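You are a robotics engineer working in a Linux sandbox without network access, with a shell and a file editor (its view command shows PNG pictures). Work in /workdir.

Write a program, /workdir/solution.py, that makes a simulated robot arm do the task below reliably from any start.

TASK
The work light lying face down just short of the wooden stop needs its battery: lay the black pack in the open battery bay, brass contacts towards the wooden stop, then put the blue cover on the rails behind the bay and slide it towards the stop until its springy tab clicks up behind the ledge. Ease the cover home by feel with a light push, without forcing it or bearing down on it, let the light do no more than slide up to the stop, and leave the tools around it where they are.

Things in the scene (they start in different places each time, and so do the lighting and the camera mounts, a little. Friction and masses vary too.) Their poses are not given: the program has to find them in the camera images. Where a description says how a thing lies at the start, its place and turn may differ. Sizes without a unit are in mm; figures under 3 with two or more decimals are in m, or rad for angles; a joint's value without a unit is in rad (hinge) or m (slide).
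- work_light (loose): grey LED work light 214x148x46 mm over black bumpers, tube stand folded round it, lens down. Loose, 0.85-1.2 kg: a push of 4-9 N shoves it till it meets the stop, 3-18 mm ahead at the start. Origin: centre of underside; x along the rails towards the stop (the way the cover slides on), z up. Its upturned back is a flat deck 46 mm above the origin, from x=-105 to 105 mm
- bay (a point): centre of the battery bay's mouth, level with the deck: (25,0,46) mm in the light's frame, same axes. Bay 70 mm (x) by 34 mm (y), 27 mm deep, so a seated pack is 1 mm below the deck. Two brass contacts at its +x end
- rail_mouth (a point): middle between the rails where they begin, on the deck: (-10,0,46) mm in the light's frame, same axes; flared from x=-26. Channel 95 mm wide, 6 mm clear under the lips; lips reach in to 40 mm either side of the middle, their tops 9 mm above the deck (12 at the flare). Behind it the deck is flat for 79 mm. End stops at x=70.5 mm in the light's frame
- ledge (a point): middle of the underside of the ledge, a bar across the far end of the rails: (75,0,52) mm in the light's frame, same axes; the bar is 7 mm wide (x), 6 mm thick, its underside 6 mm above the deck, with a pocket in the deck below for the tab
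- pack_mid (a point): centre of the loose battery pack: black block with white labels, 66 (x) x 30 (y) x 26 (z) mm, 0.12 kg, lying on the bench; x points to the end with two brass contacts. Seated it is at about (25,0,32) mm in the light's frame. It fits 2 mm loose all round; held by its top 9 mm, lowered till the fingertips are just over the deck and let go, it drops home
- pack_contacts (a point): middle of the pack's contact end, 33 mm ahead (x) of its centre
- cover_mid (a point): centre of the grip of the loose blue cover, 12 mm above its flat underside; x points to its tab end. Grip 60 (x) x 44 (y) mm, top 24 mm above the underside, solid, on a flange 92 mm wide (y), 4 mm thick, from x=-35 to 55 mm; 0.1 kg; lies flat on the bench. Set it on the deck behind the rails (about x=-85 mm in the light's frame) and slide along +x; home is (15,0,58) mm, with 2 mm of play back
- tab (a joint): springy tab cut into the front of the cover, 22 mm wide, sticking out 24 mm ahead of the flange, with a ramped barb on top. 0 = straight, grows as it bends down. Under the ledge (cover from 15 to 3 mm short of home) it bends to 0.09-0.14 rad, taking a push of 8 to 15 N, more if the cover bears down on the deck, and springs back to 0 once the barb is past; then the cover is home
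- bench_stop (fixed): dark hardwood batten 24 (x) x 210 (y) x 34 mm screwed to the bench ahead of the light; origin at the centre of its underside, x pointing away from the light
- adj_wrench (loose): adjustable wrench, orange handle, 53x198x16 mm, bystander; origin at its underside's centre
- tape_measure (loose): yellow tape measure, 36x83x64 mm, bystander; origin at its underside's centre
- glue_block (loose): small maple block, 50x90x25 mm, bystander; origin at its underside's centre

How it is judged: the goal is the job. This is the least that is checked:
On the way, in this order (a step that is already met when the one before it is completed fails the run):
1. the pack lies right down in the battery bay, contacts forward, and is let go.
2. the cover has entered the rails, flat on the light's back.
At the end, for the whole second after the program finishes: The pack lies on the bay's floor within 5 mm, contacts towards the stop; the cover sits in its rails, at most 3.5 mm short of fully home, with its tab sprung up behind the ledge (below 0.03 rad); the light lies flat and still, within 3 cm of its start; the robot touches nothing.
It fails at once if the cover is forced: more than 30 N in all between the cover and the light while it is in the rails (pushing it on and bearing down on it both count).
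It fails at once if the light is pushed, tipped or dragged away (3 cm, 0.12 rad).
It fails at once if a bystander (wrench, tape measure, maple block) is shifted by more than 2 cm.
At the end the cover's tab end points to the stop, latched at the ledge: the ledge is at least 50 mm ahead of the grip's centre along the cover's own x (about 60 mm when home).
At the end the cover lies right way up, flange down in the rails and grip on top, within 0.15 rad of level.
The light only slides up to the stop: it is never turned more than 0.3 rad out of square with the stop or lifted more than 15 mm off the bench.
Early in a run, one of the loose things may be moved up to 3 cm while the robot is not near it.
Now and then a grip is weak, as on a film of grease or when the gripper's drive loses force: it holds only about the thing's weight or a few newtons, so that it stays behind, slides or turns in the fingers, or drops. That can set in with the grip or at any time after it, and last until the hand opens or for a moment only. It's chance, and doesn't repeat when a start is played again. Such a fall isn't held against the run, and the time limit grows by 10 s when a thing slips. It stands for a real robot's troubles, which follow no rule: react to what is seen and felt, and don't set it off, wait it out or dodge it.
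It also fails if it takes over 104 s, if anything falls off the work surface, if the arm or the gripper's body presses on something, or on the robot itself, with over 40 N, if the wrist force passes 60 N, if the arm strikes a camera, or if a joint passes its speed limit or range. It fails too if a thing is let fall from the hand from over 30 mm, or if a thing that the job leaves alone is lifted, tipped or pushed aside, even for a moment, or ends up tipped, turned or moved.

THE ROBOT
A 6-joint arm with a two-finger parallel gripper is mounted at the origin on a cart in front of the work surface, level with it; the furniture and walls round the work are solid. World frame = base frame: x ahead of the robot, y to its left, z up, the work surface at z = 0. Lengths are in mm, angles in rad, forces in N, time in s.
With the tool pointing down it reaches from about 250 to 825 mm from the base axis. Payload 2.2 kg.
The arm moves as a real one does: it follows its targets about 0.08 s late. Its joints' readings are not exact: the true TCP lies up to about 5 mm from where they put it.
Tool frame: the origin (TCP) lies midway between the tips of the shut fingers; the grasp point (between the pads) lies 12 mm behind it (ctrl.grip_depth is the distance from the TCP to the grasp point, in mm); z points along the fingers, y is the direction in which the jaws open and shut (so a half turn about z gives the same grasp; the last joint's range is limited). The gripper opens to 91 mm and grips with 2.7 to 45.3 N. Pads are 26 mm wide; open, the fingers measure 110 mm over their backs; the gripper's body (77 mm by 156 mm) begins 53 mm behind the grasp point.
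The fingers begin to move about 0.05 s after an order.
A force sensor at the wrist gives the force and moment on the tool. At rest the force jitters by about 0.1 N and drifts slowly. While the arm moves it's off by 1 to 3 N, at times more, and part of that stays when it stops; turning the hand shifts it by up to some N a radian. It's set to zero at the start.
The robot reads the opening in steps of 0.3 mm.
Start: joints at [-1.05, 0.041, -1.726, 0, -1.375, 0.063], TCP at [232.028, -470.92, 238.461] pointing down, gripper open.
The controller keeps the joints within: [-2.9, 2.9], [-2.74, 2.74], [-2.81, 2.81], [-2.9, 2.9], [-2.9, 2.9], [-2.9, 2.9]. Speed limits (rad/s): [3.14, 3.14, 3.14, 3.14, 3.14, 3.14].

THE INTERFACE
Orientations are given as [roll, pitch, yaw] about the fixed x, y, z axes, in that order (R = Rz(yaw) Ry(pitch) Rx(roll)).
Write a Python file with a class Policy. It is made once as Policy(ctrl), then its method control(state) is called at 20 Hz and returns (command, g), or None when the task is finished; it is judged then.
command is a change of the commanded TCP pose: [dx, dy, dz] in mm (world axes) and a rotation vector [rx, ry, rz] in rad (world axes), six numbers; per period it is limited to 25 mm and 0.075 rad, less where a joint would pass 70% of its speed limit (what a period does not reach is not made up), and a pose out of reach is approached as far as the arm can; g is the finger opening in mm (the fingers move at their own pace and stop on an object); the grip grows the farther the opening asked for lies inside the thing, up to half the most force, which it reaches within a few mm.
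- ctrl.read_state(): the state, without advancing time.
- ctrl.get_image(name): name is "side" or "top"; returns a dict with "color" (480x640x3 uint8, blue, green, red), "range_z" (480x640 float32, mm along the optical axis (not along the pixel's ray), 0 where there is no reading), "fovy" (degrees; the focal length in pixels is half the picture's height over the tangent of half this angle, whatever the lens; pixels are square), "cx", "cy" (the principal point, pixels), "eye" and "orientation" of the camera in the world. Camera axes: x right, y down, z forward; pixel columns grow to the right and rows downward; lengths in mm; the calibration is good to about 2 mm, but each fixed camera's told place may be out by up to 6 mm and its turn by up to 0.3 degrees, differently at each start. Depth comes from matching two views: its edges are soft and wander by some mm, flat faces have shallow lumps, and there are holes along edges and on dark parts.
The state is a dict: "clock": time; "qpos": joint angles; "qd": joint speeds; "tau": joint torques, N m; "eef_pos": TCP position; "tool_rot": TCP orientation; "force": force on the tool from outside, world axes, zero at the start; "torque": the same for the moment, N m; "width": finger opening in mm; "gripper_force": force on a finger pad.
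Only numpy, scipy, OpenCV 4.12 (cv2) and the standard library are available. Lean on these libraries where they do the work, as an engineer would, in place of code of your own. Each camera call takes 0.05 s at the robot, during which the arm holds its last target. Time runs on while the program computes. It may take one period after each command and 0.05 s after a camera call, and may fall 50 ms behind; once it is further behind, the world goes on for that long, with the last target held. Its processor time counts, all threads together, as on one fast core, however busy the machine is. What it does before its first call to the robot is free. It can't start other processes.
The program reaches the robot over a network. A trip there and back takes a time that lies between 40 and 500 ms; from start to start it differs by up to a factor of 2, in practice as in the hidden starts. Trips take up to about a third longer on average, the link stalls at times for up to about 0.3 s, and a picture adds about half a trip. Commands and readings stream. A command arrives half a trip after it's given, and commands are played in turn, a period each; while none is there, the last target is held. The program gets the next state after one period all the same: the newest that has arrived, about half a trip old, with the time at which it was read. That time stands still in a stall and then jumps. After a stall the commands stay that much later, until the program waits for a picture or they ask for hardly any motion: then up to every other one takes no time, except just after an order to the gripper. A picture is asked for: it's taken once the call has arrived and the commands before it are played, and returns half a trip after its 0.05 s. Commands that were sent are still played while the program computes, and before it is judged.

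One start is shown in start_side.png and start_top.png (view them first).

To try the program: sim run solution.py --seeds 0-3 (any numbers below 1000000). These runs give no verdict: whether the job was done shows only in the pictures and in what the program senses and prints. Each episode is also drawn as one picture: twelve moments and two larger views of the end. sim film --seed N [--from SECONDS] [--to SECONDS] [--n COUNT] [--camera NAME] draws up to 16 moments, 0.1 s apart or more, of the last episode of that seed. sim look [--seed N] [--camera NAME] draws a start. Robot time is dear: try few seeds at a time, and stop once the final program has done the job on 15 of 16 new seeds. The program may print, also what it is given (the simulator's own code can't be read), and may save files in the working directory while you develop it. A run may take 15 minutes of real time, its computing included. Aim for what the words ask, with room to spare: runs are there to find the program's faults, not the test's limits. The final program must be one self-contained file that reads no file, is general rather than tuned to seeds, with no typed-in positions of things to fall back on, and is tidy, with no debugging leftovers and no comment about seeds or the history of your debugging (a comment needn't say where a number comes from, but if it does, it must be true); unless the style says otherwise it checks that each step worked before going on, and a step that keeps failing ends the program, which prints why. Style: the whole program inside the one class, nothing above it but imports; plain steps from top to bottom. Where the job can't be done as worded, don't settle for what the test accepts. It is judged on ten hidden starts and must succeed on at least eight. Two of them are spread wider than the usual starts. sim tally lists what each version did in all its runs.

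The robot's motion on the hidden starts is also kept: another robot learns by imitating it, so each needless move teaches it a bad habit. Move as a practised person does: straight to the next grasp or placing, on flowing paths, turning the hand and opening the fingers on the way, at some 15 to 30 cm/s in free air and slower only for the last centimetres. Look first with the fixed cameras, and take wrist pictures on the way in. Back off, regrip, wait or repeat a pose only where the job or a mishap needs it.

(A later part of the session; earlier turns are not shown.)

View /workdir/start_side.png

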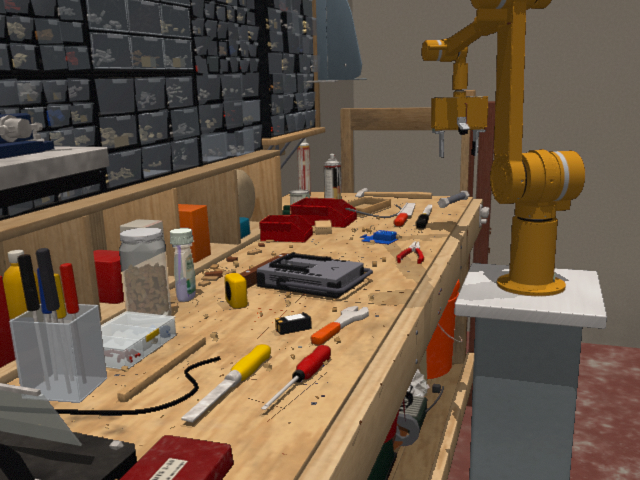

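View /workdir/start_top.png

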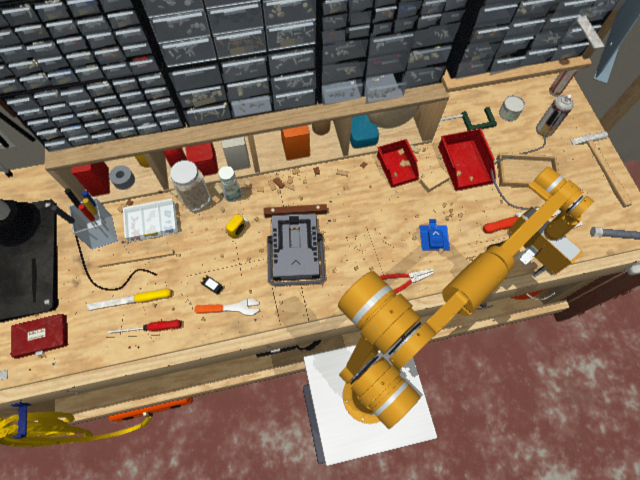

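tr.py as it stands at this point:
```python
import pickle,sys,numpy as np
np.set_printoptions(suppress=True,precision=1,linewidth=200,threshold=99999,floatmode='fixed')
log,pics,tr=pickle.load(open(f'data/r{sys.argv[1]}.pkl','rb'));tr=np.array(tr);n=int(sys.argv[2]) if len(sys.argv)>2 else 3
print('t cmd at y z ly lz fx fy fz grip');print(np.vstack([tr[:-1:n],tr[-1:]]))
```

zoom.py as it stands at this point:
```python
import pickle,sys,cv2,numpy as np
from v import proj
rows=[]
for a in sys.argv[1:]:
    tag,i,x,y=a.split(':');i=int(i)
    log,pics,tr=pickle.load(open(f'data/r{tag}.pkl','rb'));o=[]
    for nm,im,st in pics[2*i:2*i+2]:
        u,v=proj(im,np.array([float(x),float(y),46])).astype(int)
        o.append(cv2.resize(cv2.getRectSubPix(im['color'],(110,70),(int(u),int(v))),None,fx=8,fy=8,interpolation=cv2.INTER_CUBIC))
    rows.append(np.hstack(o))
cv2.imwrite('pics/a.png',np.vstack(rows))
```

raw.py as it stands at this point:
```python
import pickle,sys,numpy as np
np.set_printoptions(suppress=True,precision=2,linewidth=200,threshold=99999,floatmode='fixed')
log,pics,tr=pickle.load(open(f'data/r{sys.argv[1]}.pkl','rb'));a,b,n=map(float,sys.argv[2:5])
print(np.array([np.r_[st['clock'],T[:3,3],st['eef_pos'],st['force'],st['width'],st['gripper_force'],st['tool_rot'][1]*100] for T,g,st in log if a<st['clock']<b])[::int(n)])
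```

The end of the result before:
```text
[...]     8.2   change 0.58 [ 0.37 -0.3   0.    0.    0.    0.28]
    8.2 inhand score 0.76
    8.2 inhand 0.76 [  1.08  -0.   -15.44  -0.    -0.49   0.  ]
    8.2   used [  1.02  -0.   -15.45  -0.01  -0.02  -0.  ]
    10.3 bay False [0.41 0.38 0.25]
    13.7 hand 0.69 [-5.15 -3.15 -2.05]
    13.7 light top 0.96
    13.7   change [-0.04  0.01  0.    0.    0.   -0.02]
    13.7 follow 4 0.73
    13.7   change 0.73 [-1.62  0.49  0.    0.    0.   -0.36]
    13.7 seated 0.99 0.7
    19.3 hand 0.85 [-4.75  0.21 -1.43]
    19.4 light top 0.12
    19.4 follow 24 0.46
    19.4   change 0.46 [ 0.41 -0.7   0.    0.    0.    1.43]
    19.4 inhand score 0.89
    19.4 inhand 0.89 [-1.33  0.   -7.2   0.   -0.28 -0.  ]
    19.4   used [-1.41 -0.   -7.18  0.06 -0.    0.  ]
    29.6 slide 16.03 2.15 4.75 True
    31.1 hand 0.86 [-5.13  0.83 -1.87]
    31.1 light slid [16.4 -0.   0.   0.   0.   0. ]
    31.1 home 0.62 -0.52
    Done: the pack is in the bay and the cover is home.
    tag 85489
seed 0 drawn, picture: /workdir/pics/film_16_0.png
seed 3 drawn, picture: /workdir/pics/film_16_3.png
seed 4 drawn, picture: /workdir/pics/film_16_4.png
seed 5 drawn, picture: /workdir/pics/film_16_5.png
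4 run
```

```bash
cd /workdir; for t in 61875 60576 59908 85489; do python3 tr.py $t 5; done; python3 zoom.py 60576:0:400:-325 60576:1:400:-325 60576:3:400:-325;  python3 raw.py 60576 4.5 10 3
```

View /workdir/pics/a.png

View /workdir/pics/film_16_3.png

```text
t cmd at y z ly lz fx fy fz grip
[[  19.6 -105.8 -106.0   -0.2    3.5    0.0    0.0   -0.2    0.4   -0.0   22.6    0.0   20.8]
 [  19.9 -102.8 -105.9   -0.1    1.6    0.0    0.0   -0.1    0.1    0.1   22.6    0.0   20.8]
 [  20.1  -95.1 -103.2   -0.8    1.0    0.0    0.5   -2.9   -0.0   13.7   22.6    0.0   20.8]
 [  20.4  -86.4  -94.0   -0.8    1.1    0.0    1.1   -2.7    0.5   10.6   22.6    0.0   20.8]
 [  20.6  -77.6  -85.9   -0.9    1.1    0.0    1.6   -2.2    0.6    8.5   22.6    0.0   20.8]
 [  20.9  -68.9  -77.4   -0.6    1.1    0.0    2.0   -2.1    1.4    6.3   22.6    0.0   20.8]
 [  21.1  -60.1  -68.8   -0.6    1.1    0.0    2.0   -1.8    1.8    6.0   22.6    0.0   20.8]
 [  21.4  -51.4  -60.0   -0.6    1.2    0.0    2.0   -1.9    2.0    6.0   22.6    0.0   20.8]
 [  21.7  -42.8  -51.0   -0.5    1.2    0.0    2.0   -2.2    1.9    5.8   22.6    0.0   20.8]
 [  21.9  -36.3  -42.8   -0.5    1.2    0.1    2.0   -1.9    1.4    6.7   22.6    0.0   20.8]
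 [  22.1  -32.0  -37.2   -0.5    1.2    0.1    2.0   -2.2    1.6    6.0   22.6    0.0   20.8]
 [  22.4  -29.0  -33.3   -0.5    1.2    0.1    2.0   -2.2    1.7    6.3   22.6    0.0   20.8]
 [  22.6  -26.9  -30.7   -0.4    1.2    0.1    2.0   -2.1    1.2    6.3   22.6    0.0   20.8]
 [  22.9  -24.9  -28.7   -0.4    1.2    0.1    2.0   -2.0    1.6    6.3   22.6    0.0   20.8]
 [  23.2  -22.9  -26.6   -0.4    1.2    0.1    2.0   -2.3    1.4    6.4   22.6    0.0   20.8]
 [  23.4  -20.9  -24.6   -0.4    1.2    0.1    2.0   -2.2    1.4    6.4   22.6    0.0   20.8]
 [  23.6  -18.9  -22.7   -0.4    1.3    0.1    2.0   -2.1    1.0    6.3   22.6    0.0   20.8]
 [  23.9  -16.9  -20.9   -0.4    1.2    0.1    2.0   -3.3    1.9    7.2   22.6    0.0   20.8]
 [  24.1  -14.9  -19.3   -0.4    1.2    0.1    2.0   -4.5    1.4    8.3   22.6    0.0   20.8]
 [  24.4  -12.9  -17.2   -0.6    1.2    0.1    2.0   -4.8    0.5    8.6   22.6    0.0   20.8]
 [  24.6  -10.9  -15.4   -0.7    1.2    0.1    2.0   -5.1    0.5    8.7   22.6    0.0   20.8]
 [  24.9   -9.3  -13.4   -0.7    1.3    0.1    2.0   -4.9    0.3    8.5   22.6    0.0   20.8]
 [  25.1   -8.2  -12.2   -0.8    1.3    0.1    2.0   -5.7    0.2    9.0   22.6    0.0   20.8]
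 [  25.4   -7.0  -11.4   -0.8    1.3    0.1    2.0   -6.7    0.1    9.9   22.6    0.0   20.8]
 [  25.6   -5.9  -10.5   -0.8    1.3    0.1    2.0   -7.9    0.2   10.8   22.7    0.0   20.8]
 [  25.9   -4.8   -9.7   -0.7    1.3    0.1    2.0   -9.2    0.5   11.8   22.7    0.0   20.8]
 [  26.1   -3.7   -8.4   -0.7    1.3    0.1    2.0   -6.2    0.3    9.4   22.7    0.0   20.8]
 [  26.4   -2.5   -6.7   -0.6    1.3    0.1    2.0   -4.6    0.6    8.1   22.6    0.0   20.8]
 [  26.6   -1.4   -5.3   -0.6    1.3    0.1    2.0   -4.5    0.5    8.1   22.6    0.0   20.8]
 [  26.9   -0.3   -3.9   -0.6    1.3    0.1    2.0   -4.3    0.2    8.0   22.6    1.0   20.8]
 [  27.2    0.8   -2.2   -0.7    1.4    0.1    2.0   -0.4    0.7    1.6   22.6    1.0   20.8]
 [  27.4    2.0   -0.6   -0.6    2.3    0.1    2.0   -0.2    0.1   -0.0   22.6    1.0   20.8]
 [  27.6    3.1    1.0   -0.5    3.3    0.1    2.0   -1.3    0.2   -1.6   22.6    1.0   20.8]
 [  27.9    4.2    1.2   -0.5    3.3    0.1    2.0   -5.4    0.1   -0.7   22.6    1.0   20.8]]
t cmd at y z ly lz fx fy fz grip
[[  29.8 -116.4 -116.6   -0.2    3.5    0.0    0.0   -0.5   -0.4    0.0   22.6    0.0   31.4]
 [  30.1 -113.4 -116.4   -0.1    1.8    0.0    0.0   -0.2   -0.4    0.6   22.6    0.0   31.4]
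 [  30.3 -105.7 -114.7   -0.3    0.5    0.0    0.3   -3.4   -0.7   12.9   22.6    0.0   31.4]
 [  30.6  -96.9 -106.4   -0.3    0.5    0.0    1.0   -2.8   -0.8    9.9   22.6    0.0   31.4]
 [  30.8  -88.2  -97.5   -0.3    0.5    0.0    1.4   -2.2   -0.3    8.1   22.6    0.0   31.4]
 [  31.1  -79.4  -88.5   -0.3    0.6    0.0    1.8   -1.5   -0.6    6.3   22.6    0.0   31.4]
 [  31.3  -70.7  -78.9   -0.3    1.6    0.0    1.8   -0.2   -0.8    0.3   22.6    0.0   31.4]
 [  31.6  -61.9  -69.4   -0.2    2.7    0.0    1.8   -1.0   -0.6   -1.8   22.6    0.0   31.4]
 [  31.8  -53.3  -60.7   -0.2    2.8    0.0    1.8   -1.9   -0.5   -5.0   22.6    0.0   31.4]
 [  32.1  -46.9  -52.1   -0.2    2.8    0.0    1.5   -1.1   -0.2   -7.7   22.6    0.0   31.4]
 [  32.3  -42.5  -46.0   -0.1    2.8    0.0    1.1   -1.1   -0.6   -9.1   22.6    0.0   31.4]
 [  32.6  -39.6  -41.6    0.0    2.8    0.0    0.7   -1.0   -0.8   -8.6   22.6    0.0   31.4]
 [  32.8  -37.5  -38.9    0.0    2.8    0.0    0.3   -2.5   -0.6   -5.8   22.6    0.0   31.4]
 [  33.1  -35.5  -36.6    0.1    2.8    0.0    0.1   -1.9   -0.2   -4.5   22.6    0.0   31.4]
 [  33.3  -33.5  -34.2    0.1    2.7    0.0   -0.1   -1.1   -0.5   -2.6   22.6    0.0   31.4]
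 [  33.6  -31.5  -32.0    0.2    2.6    0.0   -0.1   -0.6   -0.6   -0.8   22.6    0.0   31.4]
 [  33.8  -29.5  -29.9    0.2    2.5    0.0   -0.1   -0.2   -0.3    0.2   22.6    0.0   31.4]
 [  34.1  -27.5  -28.7    0.0    2.1    0.0   -0.1   -0.2   -0.5    0.2   22.6    0.0   31.4]
 [  34.3  -25.5  -26.8   -0.0    1.9    0.0   -0.1   -0.0   -0.3    0.1   22.6    0.0   31.4]
 [  34.6  -23.5  -25.0   -0.0    1.9    0.0   -0.1   -0.3   -0.4    0.1   22.6    0.0   31.4]
 [  34.8  -21.5  -22.9    0.0    1.9    0.0   -0.1   -0.3   -0.2    0.3   22.6    0.0   31.4]
 [  35.1  -19.5  -20.9   -0.0    1.9    0.0   -0.1   -0.6   -0.3    0.2   22.6    0.0   31.4]
 [  35.3  -17.5  -18.9    0.0    1.9    0.0   -0.1   -0.6   -0.5    0.4   22.6    0.0   31.4]
 [  35.6  -15.5  -17.0   -0.0    1.9    0.0   -0.1   -0.7   -0.2    0.1   22.6    0.0   31.4]
 [  35.8  -13.5  -15.6   -0.1    1.5    0.0   -0.1   -1.3   -0.3   -0.6   22.6    0.0   31.4]
 [  36.1  -11.5  -13.7   -0.1    1.3    0.0   -0.1   -2.4   -0.3   -1.7   22.6    0.0   31.4]
 [  36.3   -9.7  -11.8   -0.1    1.3    0.0   -0.1   -3.7   -0.2   -2.6   22.6    0.0   31.4]
 [  36.6   -8.5  -10.3   -0.1    1.2    0.0   -0.1   -4.7   -0.2   -3.2   22.6    0.0   31.4]
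 [  36.8   -7.4   -8.8   -0.0    1.5    0.0   -0.1   -5.3   -0.5   -3.9   22.6    0.0   31.4]
 [  37.1   -6.3   -6.7    0.0    2.1    0.0   -0.1   -2.7   -1.0   -4.1   22.6    0.0   31.4]
 [  37.3   -5.2   -5.3    0.1    2.3    0.0   -0.1   -2.0   -0.5   -3.9   22.6    0.0   31.4]
 [  37.6   -4.0   -4.5    0.1    2.1    0.0   -0.1   -1.7   -0.3   -3.8   22.6    0.0   31.4]
 [  37.8   -2.9   -3.6    0.0    2.0    0.0   -0.1   -1.8   -0.3   -3.8   22.6    0.0   31.4]
 [  38.1   -1.8   -2.5    0.0    2.0    0.0   -0.1   -1.9   -0.3   -3.7   22.6    0.0   31.4]
 [  38.3   -0.7   -0.6    0.1    2.6    0.0   -0.1   -1.0   -0.6   -1.8   22.6    1.0   31.4]
 [  38.6    0.5    0.6    0.1    2.5    0.0   -0.1   -0.0   -0.5   -0.4   22.6    1.0   31.4]
 [  38.8    1.6    1.2    0.1    2.3    0.0   -0.1   -0.4   -0.6    0.5   22.6    1.0   31.4]
 [  39.1    2.7    1.7   -0.0    1.9    0.0   -0.1   -1.3   -0.4    0.9   22.6    1.0   31.4]
 [  39.3    3.8    2.2   -0.1    1.7    0.0   -0.1   -4.2   -0.8    2.9   22.6    1.0   31.4]
 [  39.4    4.1    2.2   -0.1    1.7    0.0   -0.1   -6.2   -0.5    4.6   22.6    1.0   31.4]]
t cmd at y z ly lz fx fy fz grip
[[  21.4 -108.1 -107.9    0.2    3.5    0.0    0.0   -0.2    0.1    0.2   22.6    0.0   23.1]
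 [  21.6 -105.1 -108.0    0.2    1.9    0.0    0.0    0.0    0.4    0.5   22.6    0.0   23.1]
 [  21.9  -97.4 -106.2    0.7    0.9   -0.0    0.4   -2.6   -0.8   12.6   22.7    0.0   23.1]
 [  22.1  -88.7  -97.6    1.7    0.8   -0.0    1.0   -2.0   -0.1    9.6   22.7    0.0   23.1]
 [  22.4  -79.9  -89.0    1.8    0.9   -0.0    1.5   -1.5    0.3    8.1   22.7    0.0   23.1]
 [  22.6  -71.2  -80.6    1.5    0.9   -0.0    1.8   -1.9   -0.4    7.3   22.7    0.0   23.1]
 [  22.9  -62.4  -72.0    1.4    1.0   -0.0    2.0   -0.8   -0.2    3.6   22.6    0.0   23.1]
 [  23.1  -53.7  -61.3    0.4    2.2   -0.0    2.0   -0.4    0.4   -0.2   22.6    0.0   23.1]
 [  23.4  -45.1  -51.8   -0.1    2.9   -0.0    2.0   -0.9   -0.0   -2.5   22.6    0.0   23.1]
 [  23.6  -38.6  -43.6   -0.1    2.9   -0.0    1.9   -1.5    0.2   -4.6   22.6    0.0   23.1]
 [  23.9  -34.3  -37.7   -0.0    3.0   -0.0    1.6   -0.9    0.1   -6.7   22.6    0.0   23.1]
 [  24.1  -31.3  -33.7    0.1    3.0   -0.0    1.3   -1.1    0.3   -7.4   22.6    0.0   23.1]
 [  24.4  -29.2  -31.1    0.4    3.0   -0.0    0.9   -2.1    0.5   -6.8   22.7    0.0   23.1]
 [  24.6  -27.2  -28.6    0.4    3.0   -0.0    0.6   -2.0    1.7   -6.2   22.6    0.0   23.1]
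 [  24.9  -25.2  -26.1    0.5    2.9    0.0    0.4   -2.0    1.7   -4.9   22.6    0.0   23.1]
 [  25.1  -23.2  -24.0    0.4    2.9    0.0    0.3   -1.4    1.9   -3.1   22.6    0.0   23.1]
 [  25.4  -21.2  -22.0    0.2    2.9    0.0    0.3   -1.5    2.0   -1.6   22.6    0.0   23.1]
 [  25.6  -19.2  -20.0    0.3    2.8    0.0    0.3   -0.9    2.3   -0.6   22.6    0.0   23.1]
 [  25.9  -17.2  -18.4   -0.0    2.4    0.0    0.3   -1.5    2.2   -0.2   22.6    0.0   23.1]
 [  26.1  -15.2  -16.9   -0.3    2.0    0.0    0.3   -1.8    1.9   -1.0   22.6    0.0   23.1]
 [  26.4  -13.2  -15.0   -0.4    1.9    0.0    0.3   -2.6    1.3   -2.0   22.6    0.0   23.1]
 [  26.6  -11.2  -13.0   -0.4    1.8    0.0    0.3   -2.7    0.9   -2.3   22.6    0.0   23.1]
 [  26.9   -9.4  -11.1   -0.5    1.7    0.0    0.3   -3.6    0.6   -3.1   22.6    0.0   23.1]
 [  27.1   -8.3   -9.5   -0.5    1.8    0.0    0.3   -3.8   -0.1   -4.0   22.6    0.0   23.1]
 [  27.4   -7.2   -8.1   -0.3    2.0    0.0    0.3   -3.2   -0.3   -3.8   22.6    0.0   23.1]
 [  27.6   -6.0   -6.4    0.1    2.4    0.0    0.3   -2.2   -0.1   -4.4   22.6    0.0   23.1]
 [  27.9   -4.9   -4.9    0.1    2.6    0.0    0.3   -1.3    0.0   -4.5   22.6    0.0   23.1]
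 [  28.1   -3.8   -4.3    0.0    2.4    0.0    0.3   -1.5    0.2   -4.4   22.6    0.0   23.1]
 [  28.4   -2.7   -3.3   -0.1    2.3    0.0    0.3   -1.3   -0.1   -4.5   22.6    0.0   23.1]
 [  28.6   -1.5   -2.2   -0.1    2.3    0.0    0.3   -1.5   -0.1   -4.3   22.6    0.0   23.1]
 [  28.9   -0.4   -0.3    0.1    2.9    0.0    0.3   -0.4   -0.1   -4.2   22.7    1.0   23.1]
 [  29.1    0.7    0.8    0.3    2.9    0.0    0.3   -0.5    0.7   -2.0   22.6    1.0   23.1]
 [  29.4    1.8    1.5    0.1    2.7    0.0    0.3   -0.9    0.3   -0.4   22.6    1.0   23.1]
 [  29.6    3.0    1.8   -0.1    2.3    0.0    0.3   -2.9   -0.1    0.6   22.6    1.0   23.1]
 [  29.9    4.1    2.7   -0.2    2.0    0.0    0.3   -4.4   -0.5    0.8   22.6    1.0   23.1]
 [  29.9    4.3    2.8   -0.2    2.0    0.0    0.3   -5.7   -0.7    1.9   22.6    1.0   23.1]]
t cmd at y z ly lz fx fy fz grip
[[  20.1 -116.0 -116.3   -0.1    3.3    0.0    0.0   -0.4    0.0   -0.3   22.6    0.0   31.0]
 [  20.4 -113.0 -116.1   -0.1    1.7    0.0    0.0   -0.3   -0.0   -0.1   22.6    0.0   31.0]
 [  20.6 -105.3 -113.8   -0.3    0.6    0.0    0.4   -3.2    0.2   12.6   22.6    0.0   31.0]
 [  20.9  -96.6 -105.3   -0.3    0.7    0.0    1.0   -2.5    0.4    9.9   22.6    0.0   31.0]
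 [  21.1  -87.8  -96.3   -0.3    0.7    0.0    1.5   -2.2    0.4    7.9   22.6    0.0   31.0]
 [  21.4  -79.1  -87.6   -0.3    0.7    0.0    1.8   -1.6    0.6    6.5   22.6    0.0   31.0]
 [  21.6  -70.3  -78.7   -0.3    1.1    0.0    2.0   -0.5   -0.2   -0.2   22.6    0.0   31.0]
 [  21.9  -61.6  -68.5   -0.1    2.8    0.0    2.0   -0.5    0.2   -2.0   22.6    0.0   31.0]
 [  22.1  -53.0  -59.8   -0.2    2.9    0.0    1.9   -1.5    0.2   -4.5   22.6    0.0   31.0]
 [  22.4  -46.5  -51.2   -0.1    2.9    0.0    1.7   -0.8    0.1   -7.1   22.6    0.0   31.0]
 [  22.6  -42.2  -45.4   -0.1    3.0    0.0    1.3   -1.3    0.0   -8.5   22.6    0.0   31.0]
 [  22.9  -39.2  -41.2   -0.0    3.0    0.0    0.9   -1.1   -0.1   -8.3   22.6    0.0   31.0]
 [  23.1  -37.1  -38.6   -0.1    2.9    0.0    0.5   -2.4   -1.0   -6.1   22.6    0.0   31.0]
 [  23.4  -35.1  -36.2   -0.2    2.9    0.0    0.3   -2.4   -1.9   -4.6   22.6    0.0   31.0]
 [  23.6  -33.1  -33.9   -0.2    2.8   -0.0    0.1   -2.1   -2.7   -3.0   22.6    0.0   31.0]
 [  23.9  -31.1  -31.7   -0.1    2.7   -0.1    0.1   -1.6   -3.0   -1.3   22.6    0.0   31.0]
 [  24.1  -29.1  -29.5   -0.0    2.6   -0.1    0.1   -1.3   -3.2   -0.3   22.6    0.0   31.0]
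 [  24.4  -27.1  -28.2   -0.1    2.3   -0.1    0.1   -1.4   -3.1   -0.2   22.6    0.0   31.0]
 [  24.6  -25.1  -26.4   -0.2    2.1   -0.1    0.1   -1.4   -3.1   -0.5   22.6    0.0   31.0]
 [  24.9  -23.1  -24.3   -0.1    2.1   -0.1    0.1   -0.9   -3.0   -0.5   22.6    0.0   31.0]
 [  25.1  -21.1  -22.5   -0.1    2.1   -0.1    0.1   -1.1   -2.5    0.0   22.6    0.0   31.0]
 [  25.4  -19.1  -20.5   -0.2    2.1   -0.1    0.1   -1.2   -2.9   -0.2   22.6    0.0   31.0]
 [  25.6  -17.1  -18.8    0.0    1.9   -0.1    0.1   -2.1   -2.1   -1.0   22.6    0.0   31.0]
 [  25.9  -15.1  -17.0    0.2    1.7   -0.1    0.1   -2.3   -1.1   -2.0   22.6    0.0   31.0]
 [  26.1  -13.1  -15.1    0.0    1.7   -0.1    0.1   -2.9   -0.5   -2.9   22.6    0.0   31.0]
 [  26.4  -11.1  -13.2   -0.0    1.6   -0.1    0.1   -3.6    0.2   -3.9   22.6    0.0   31.0]
 [  26.6   -9.5  -11.1    0.0    1.6   -0.1    0.1   -4.0    0.1   -4.6   22.6    0.0   31.0]
 [  26.9   -8.4   -9.5   -0.1    1.8   -0.1    0.1   -4.5    0.2   -5.0   22.6    0.0   31.0]
 [  27.1   -7.2   -8.1   -0.1    2.0   -0.1    0.1   -4.9   -0.5   -5.0   22.6    0.0   31.0]
 [  27.4   -6.1   -6.2   -0.1    2.4   -0.1    0.1   -1.9   -0.9   -5.6   22.6    0.0   31.0]
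 [  27.6   -5.0   -5.3   -0.1    2.4   -0.1    0.1   -2.2   -1.3   -5.0   22.6    0.0   31.0]
 [  27.9   -3.9   -4.6   -0.1    2.2   -0.1    0.1   -2.4   -1.5   -5.2   22.6    0.0   31.0]
 [  28.1   -2.7   -3.5    0.1    2.1   -0.1    0.1   -2.6   -1.2   -4.9   22.6    0.0   31.0]
 [  28.4   -1.6   -1.2    0.1    2.8   -0.1    0.1   -1.4   -0.0   -4.8   22.6    0.0   31.0]
 [  28.6   -0.5   -0.4    0.1    2.8   -0.1    0.1   -1.3    0.1   -2.0   22.6    0.0   31.0]
 [  28.9    0.6    0.6    0.0    2.7   -0.1    0.1   -0.5   -0.1   -0.6   22.6    1.0   31.0]
 [  29.1    1.8    1.4   -0.0    2.4   -0.1    0.1   -0.6    0.1   -0.2   22.6    1.0   31.0]
 [  29.4    2.9    1.5   -0.1    1.9   -0.1    0.1   -3.1    0.1    0.6   22.6    1.0   31.0]
 [  29.6    3.8    2.1   -0.2    1.7   -0.1    0.1   -5.8   -0.2    1.4   22.6    1.0   31.0]]
[[   4.64  207.38 -396.94  109.50  204.34 -398.38  109.93   -0.42   -0.01   -0.25   53.90    0.00   -0.05]
 [   4.79  220.29 -391.81  107.49  204.36 -398.37  109.93   -0.23    0.16   -0.14   53.90    0.00   -0.05]
 [   4.94  242.88 -382.82  103.97  209.93 -395.46  109.93   -1.29   -0.21   -0.58   53.90    0.00   -0.05]
 [   5.09  272.64 -370.99   99.34  226.85 -386.89  105.96   -0.77   -0.84   -0.11   53.90    0.00    0.14]
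 [   5.24  302.76 -359.01   94.65  251.68 -373.87   99.10   -0.29   -0.95    0.41   53.90    0.00    0.68]
 [   5.39  332.89 -347.03   89.96  281.78 -362.02   94.51   -0.42    0.13    0.19   53.90    0.00    0.65]
 [   5.54  360.63 -335.99   85.64  311.72 -350.19   89.88    0.15   -0.10   -1.24   53.90    0.00    0.63]
 [   5.69  384.06 -326.68   81.29  341.04 -338.63   85.30   -0.74    0.37    0.11   53.90    0.00    0.62]
 [   5.83  398.05 -321.11   64.56  365.52 -328.96   81.43   -0.46   -0.15   -0.48   53.90    0.00    0.61]
 [   5.99  398.72 -320.85   60.36  389.76 -322.03   74.62   -0.58    0.51    0.51   53.90    0.00    0.17]
 [   6.13  398.72 -320.85   45.03  397.31 -319.51   59.47   -0.78    0.29   -1.91   53.90    0.00    0.34]
 [   6.29  398.72 -320.85   35.30  400.38 -321.65   54.90   -0.50    0.19    0.21   53.90    0.00   -0.31]
 [   6.44  398.72 -320.85   30.70  402.32 -323.01   43.24   -0.29   -0.11   -0.37   53.90    0.00   -0.52]
 [   6.59  398.72 -320.85   27.20  400.30 -321.58   33.82   -0.31    0.14    0.01   53.90    0.00   -0.17]
 [   6.74  398.72 -320.85   23.45  399.64 -321.13   29.81   -0.45    0.03   -0.05   53.90    0.00   -0.11]
 [   6.89  398.72 -320.85   19.70  399.33 -320.91   25.94   -0.41   -0.16   -0.48   53.90    0.00   -0.08]
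 [   7.04  398.72 -320.85   15.95  399.08 -320.72   21.90   -0.56   -0.51   -0.22   53.90    0.00   -0.03]
 [   7.19  398.72 -320.85   15.70  398.99 -320.65   18.05   -0.64   -0.08   -0.28   53.90    0.00   -0.02]
 [   7.34  398.72 -320.85   15.70  398.71 -320.48   15.45   -0.62   -0.11   -0.21   53.90    0.00    0.05]
 [   7.49  398.72 -320.85   15.70  398.76 -320.51   15.42   -0.78   -0.23   -0.29   52.15    0.00    0.04]
 [   7.64  398.72 -320.85   15.70  398.79 -320.51   15.42   -0.83   -0.19   -0.43   37.45    0.00    0.03]
 [   7.79  398.72 -320.85   20.20  398.69 -320.68   15.44   -0.59    0.00   -0.95   30.10   22.33    0.07]
 [   7.94  398.72 -320.85   38.20  398.66 -320.68   15.45   -1.09   -0.04   -0.45   30.10    7.16    0.08]
 [   8.09  398.79 -320.67   69.70  396.44 -319.13   22.00   -0.19   -0.24   -1.09   30.10    3.54    0.52]
 [   8.24  399.90 -317.50   82.67  394.36 -317.61   45.03   -0.81    0.02   -1.00   22.75    0.00    0.83]
 [   8.39  399.90 -317.50   82.67  396.38 -317.80   77.48   -0.92   -0.72    2.12   23.80    0.00    0.29]
 [   8.54  398.92 -317.83   82.86  397.29 -317.79   81.45   -0.83   -0.10   -0.66   37.45    0.00    0.16]
 [   8.69  390.09 -320.77   84.58  398.42 -317.83   82.36   -0.48    0.23   -0.31   39.90    0.00    0.06]
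 [   8.84  372.42 -326.67   88.02  397.89 -318.54   83.39   -0.58    0.57   -0.95   50.75    0.00    0.01]
 [   8.99  347.04 -335.13   92.97  387.63 -324.12   88.25    0.71   -0.18   -0.15   53.90    0.00   -0.39]
 [   9.14  323.56 -342.97   97.55  364.67 -331.09   91.82    0.27   -0.19   -0.65   53.90    0.00   -0.26]
 [   9.29  303.93 -349.52  101.37  339.05 -339.88   97.06   -0.90   -0.27    0.11   53.90    0.00   -0.32]
 [   9.44  288.13 -354.79  104.45  317.01 -347.38  101.46   -0.89   -0.05   -0.20   53.90    0.00   -0.36]
 [   9.59  276.12 -358.79  106.79  298.36 -353.15  104.50   -0.78   -0.36    0.29   53.90    0.00   -0.28]
 [   9.74  267.83 -361.56  108.41  283.03 -357.29  106.31   -0.13   -0.33   -0.00   53.90    0.00   -0.10]
 [   9.89  263.12 -363.13  109.33  272.13 -360.53  107.95   -0.17   -0.28   -0.16   53.90    0.00   -0.03]]
```

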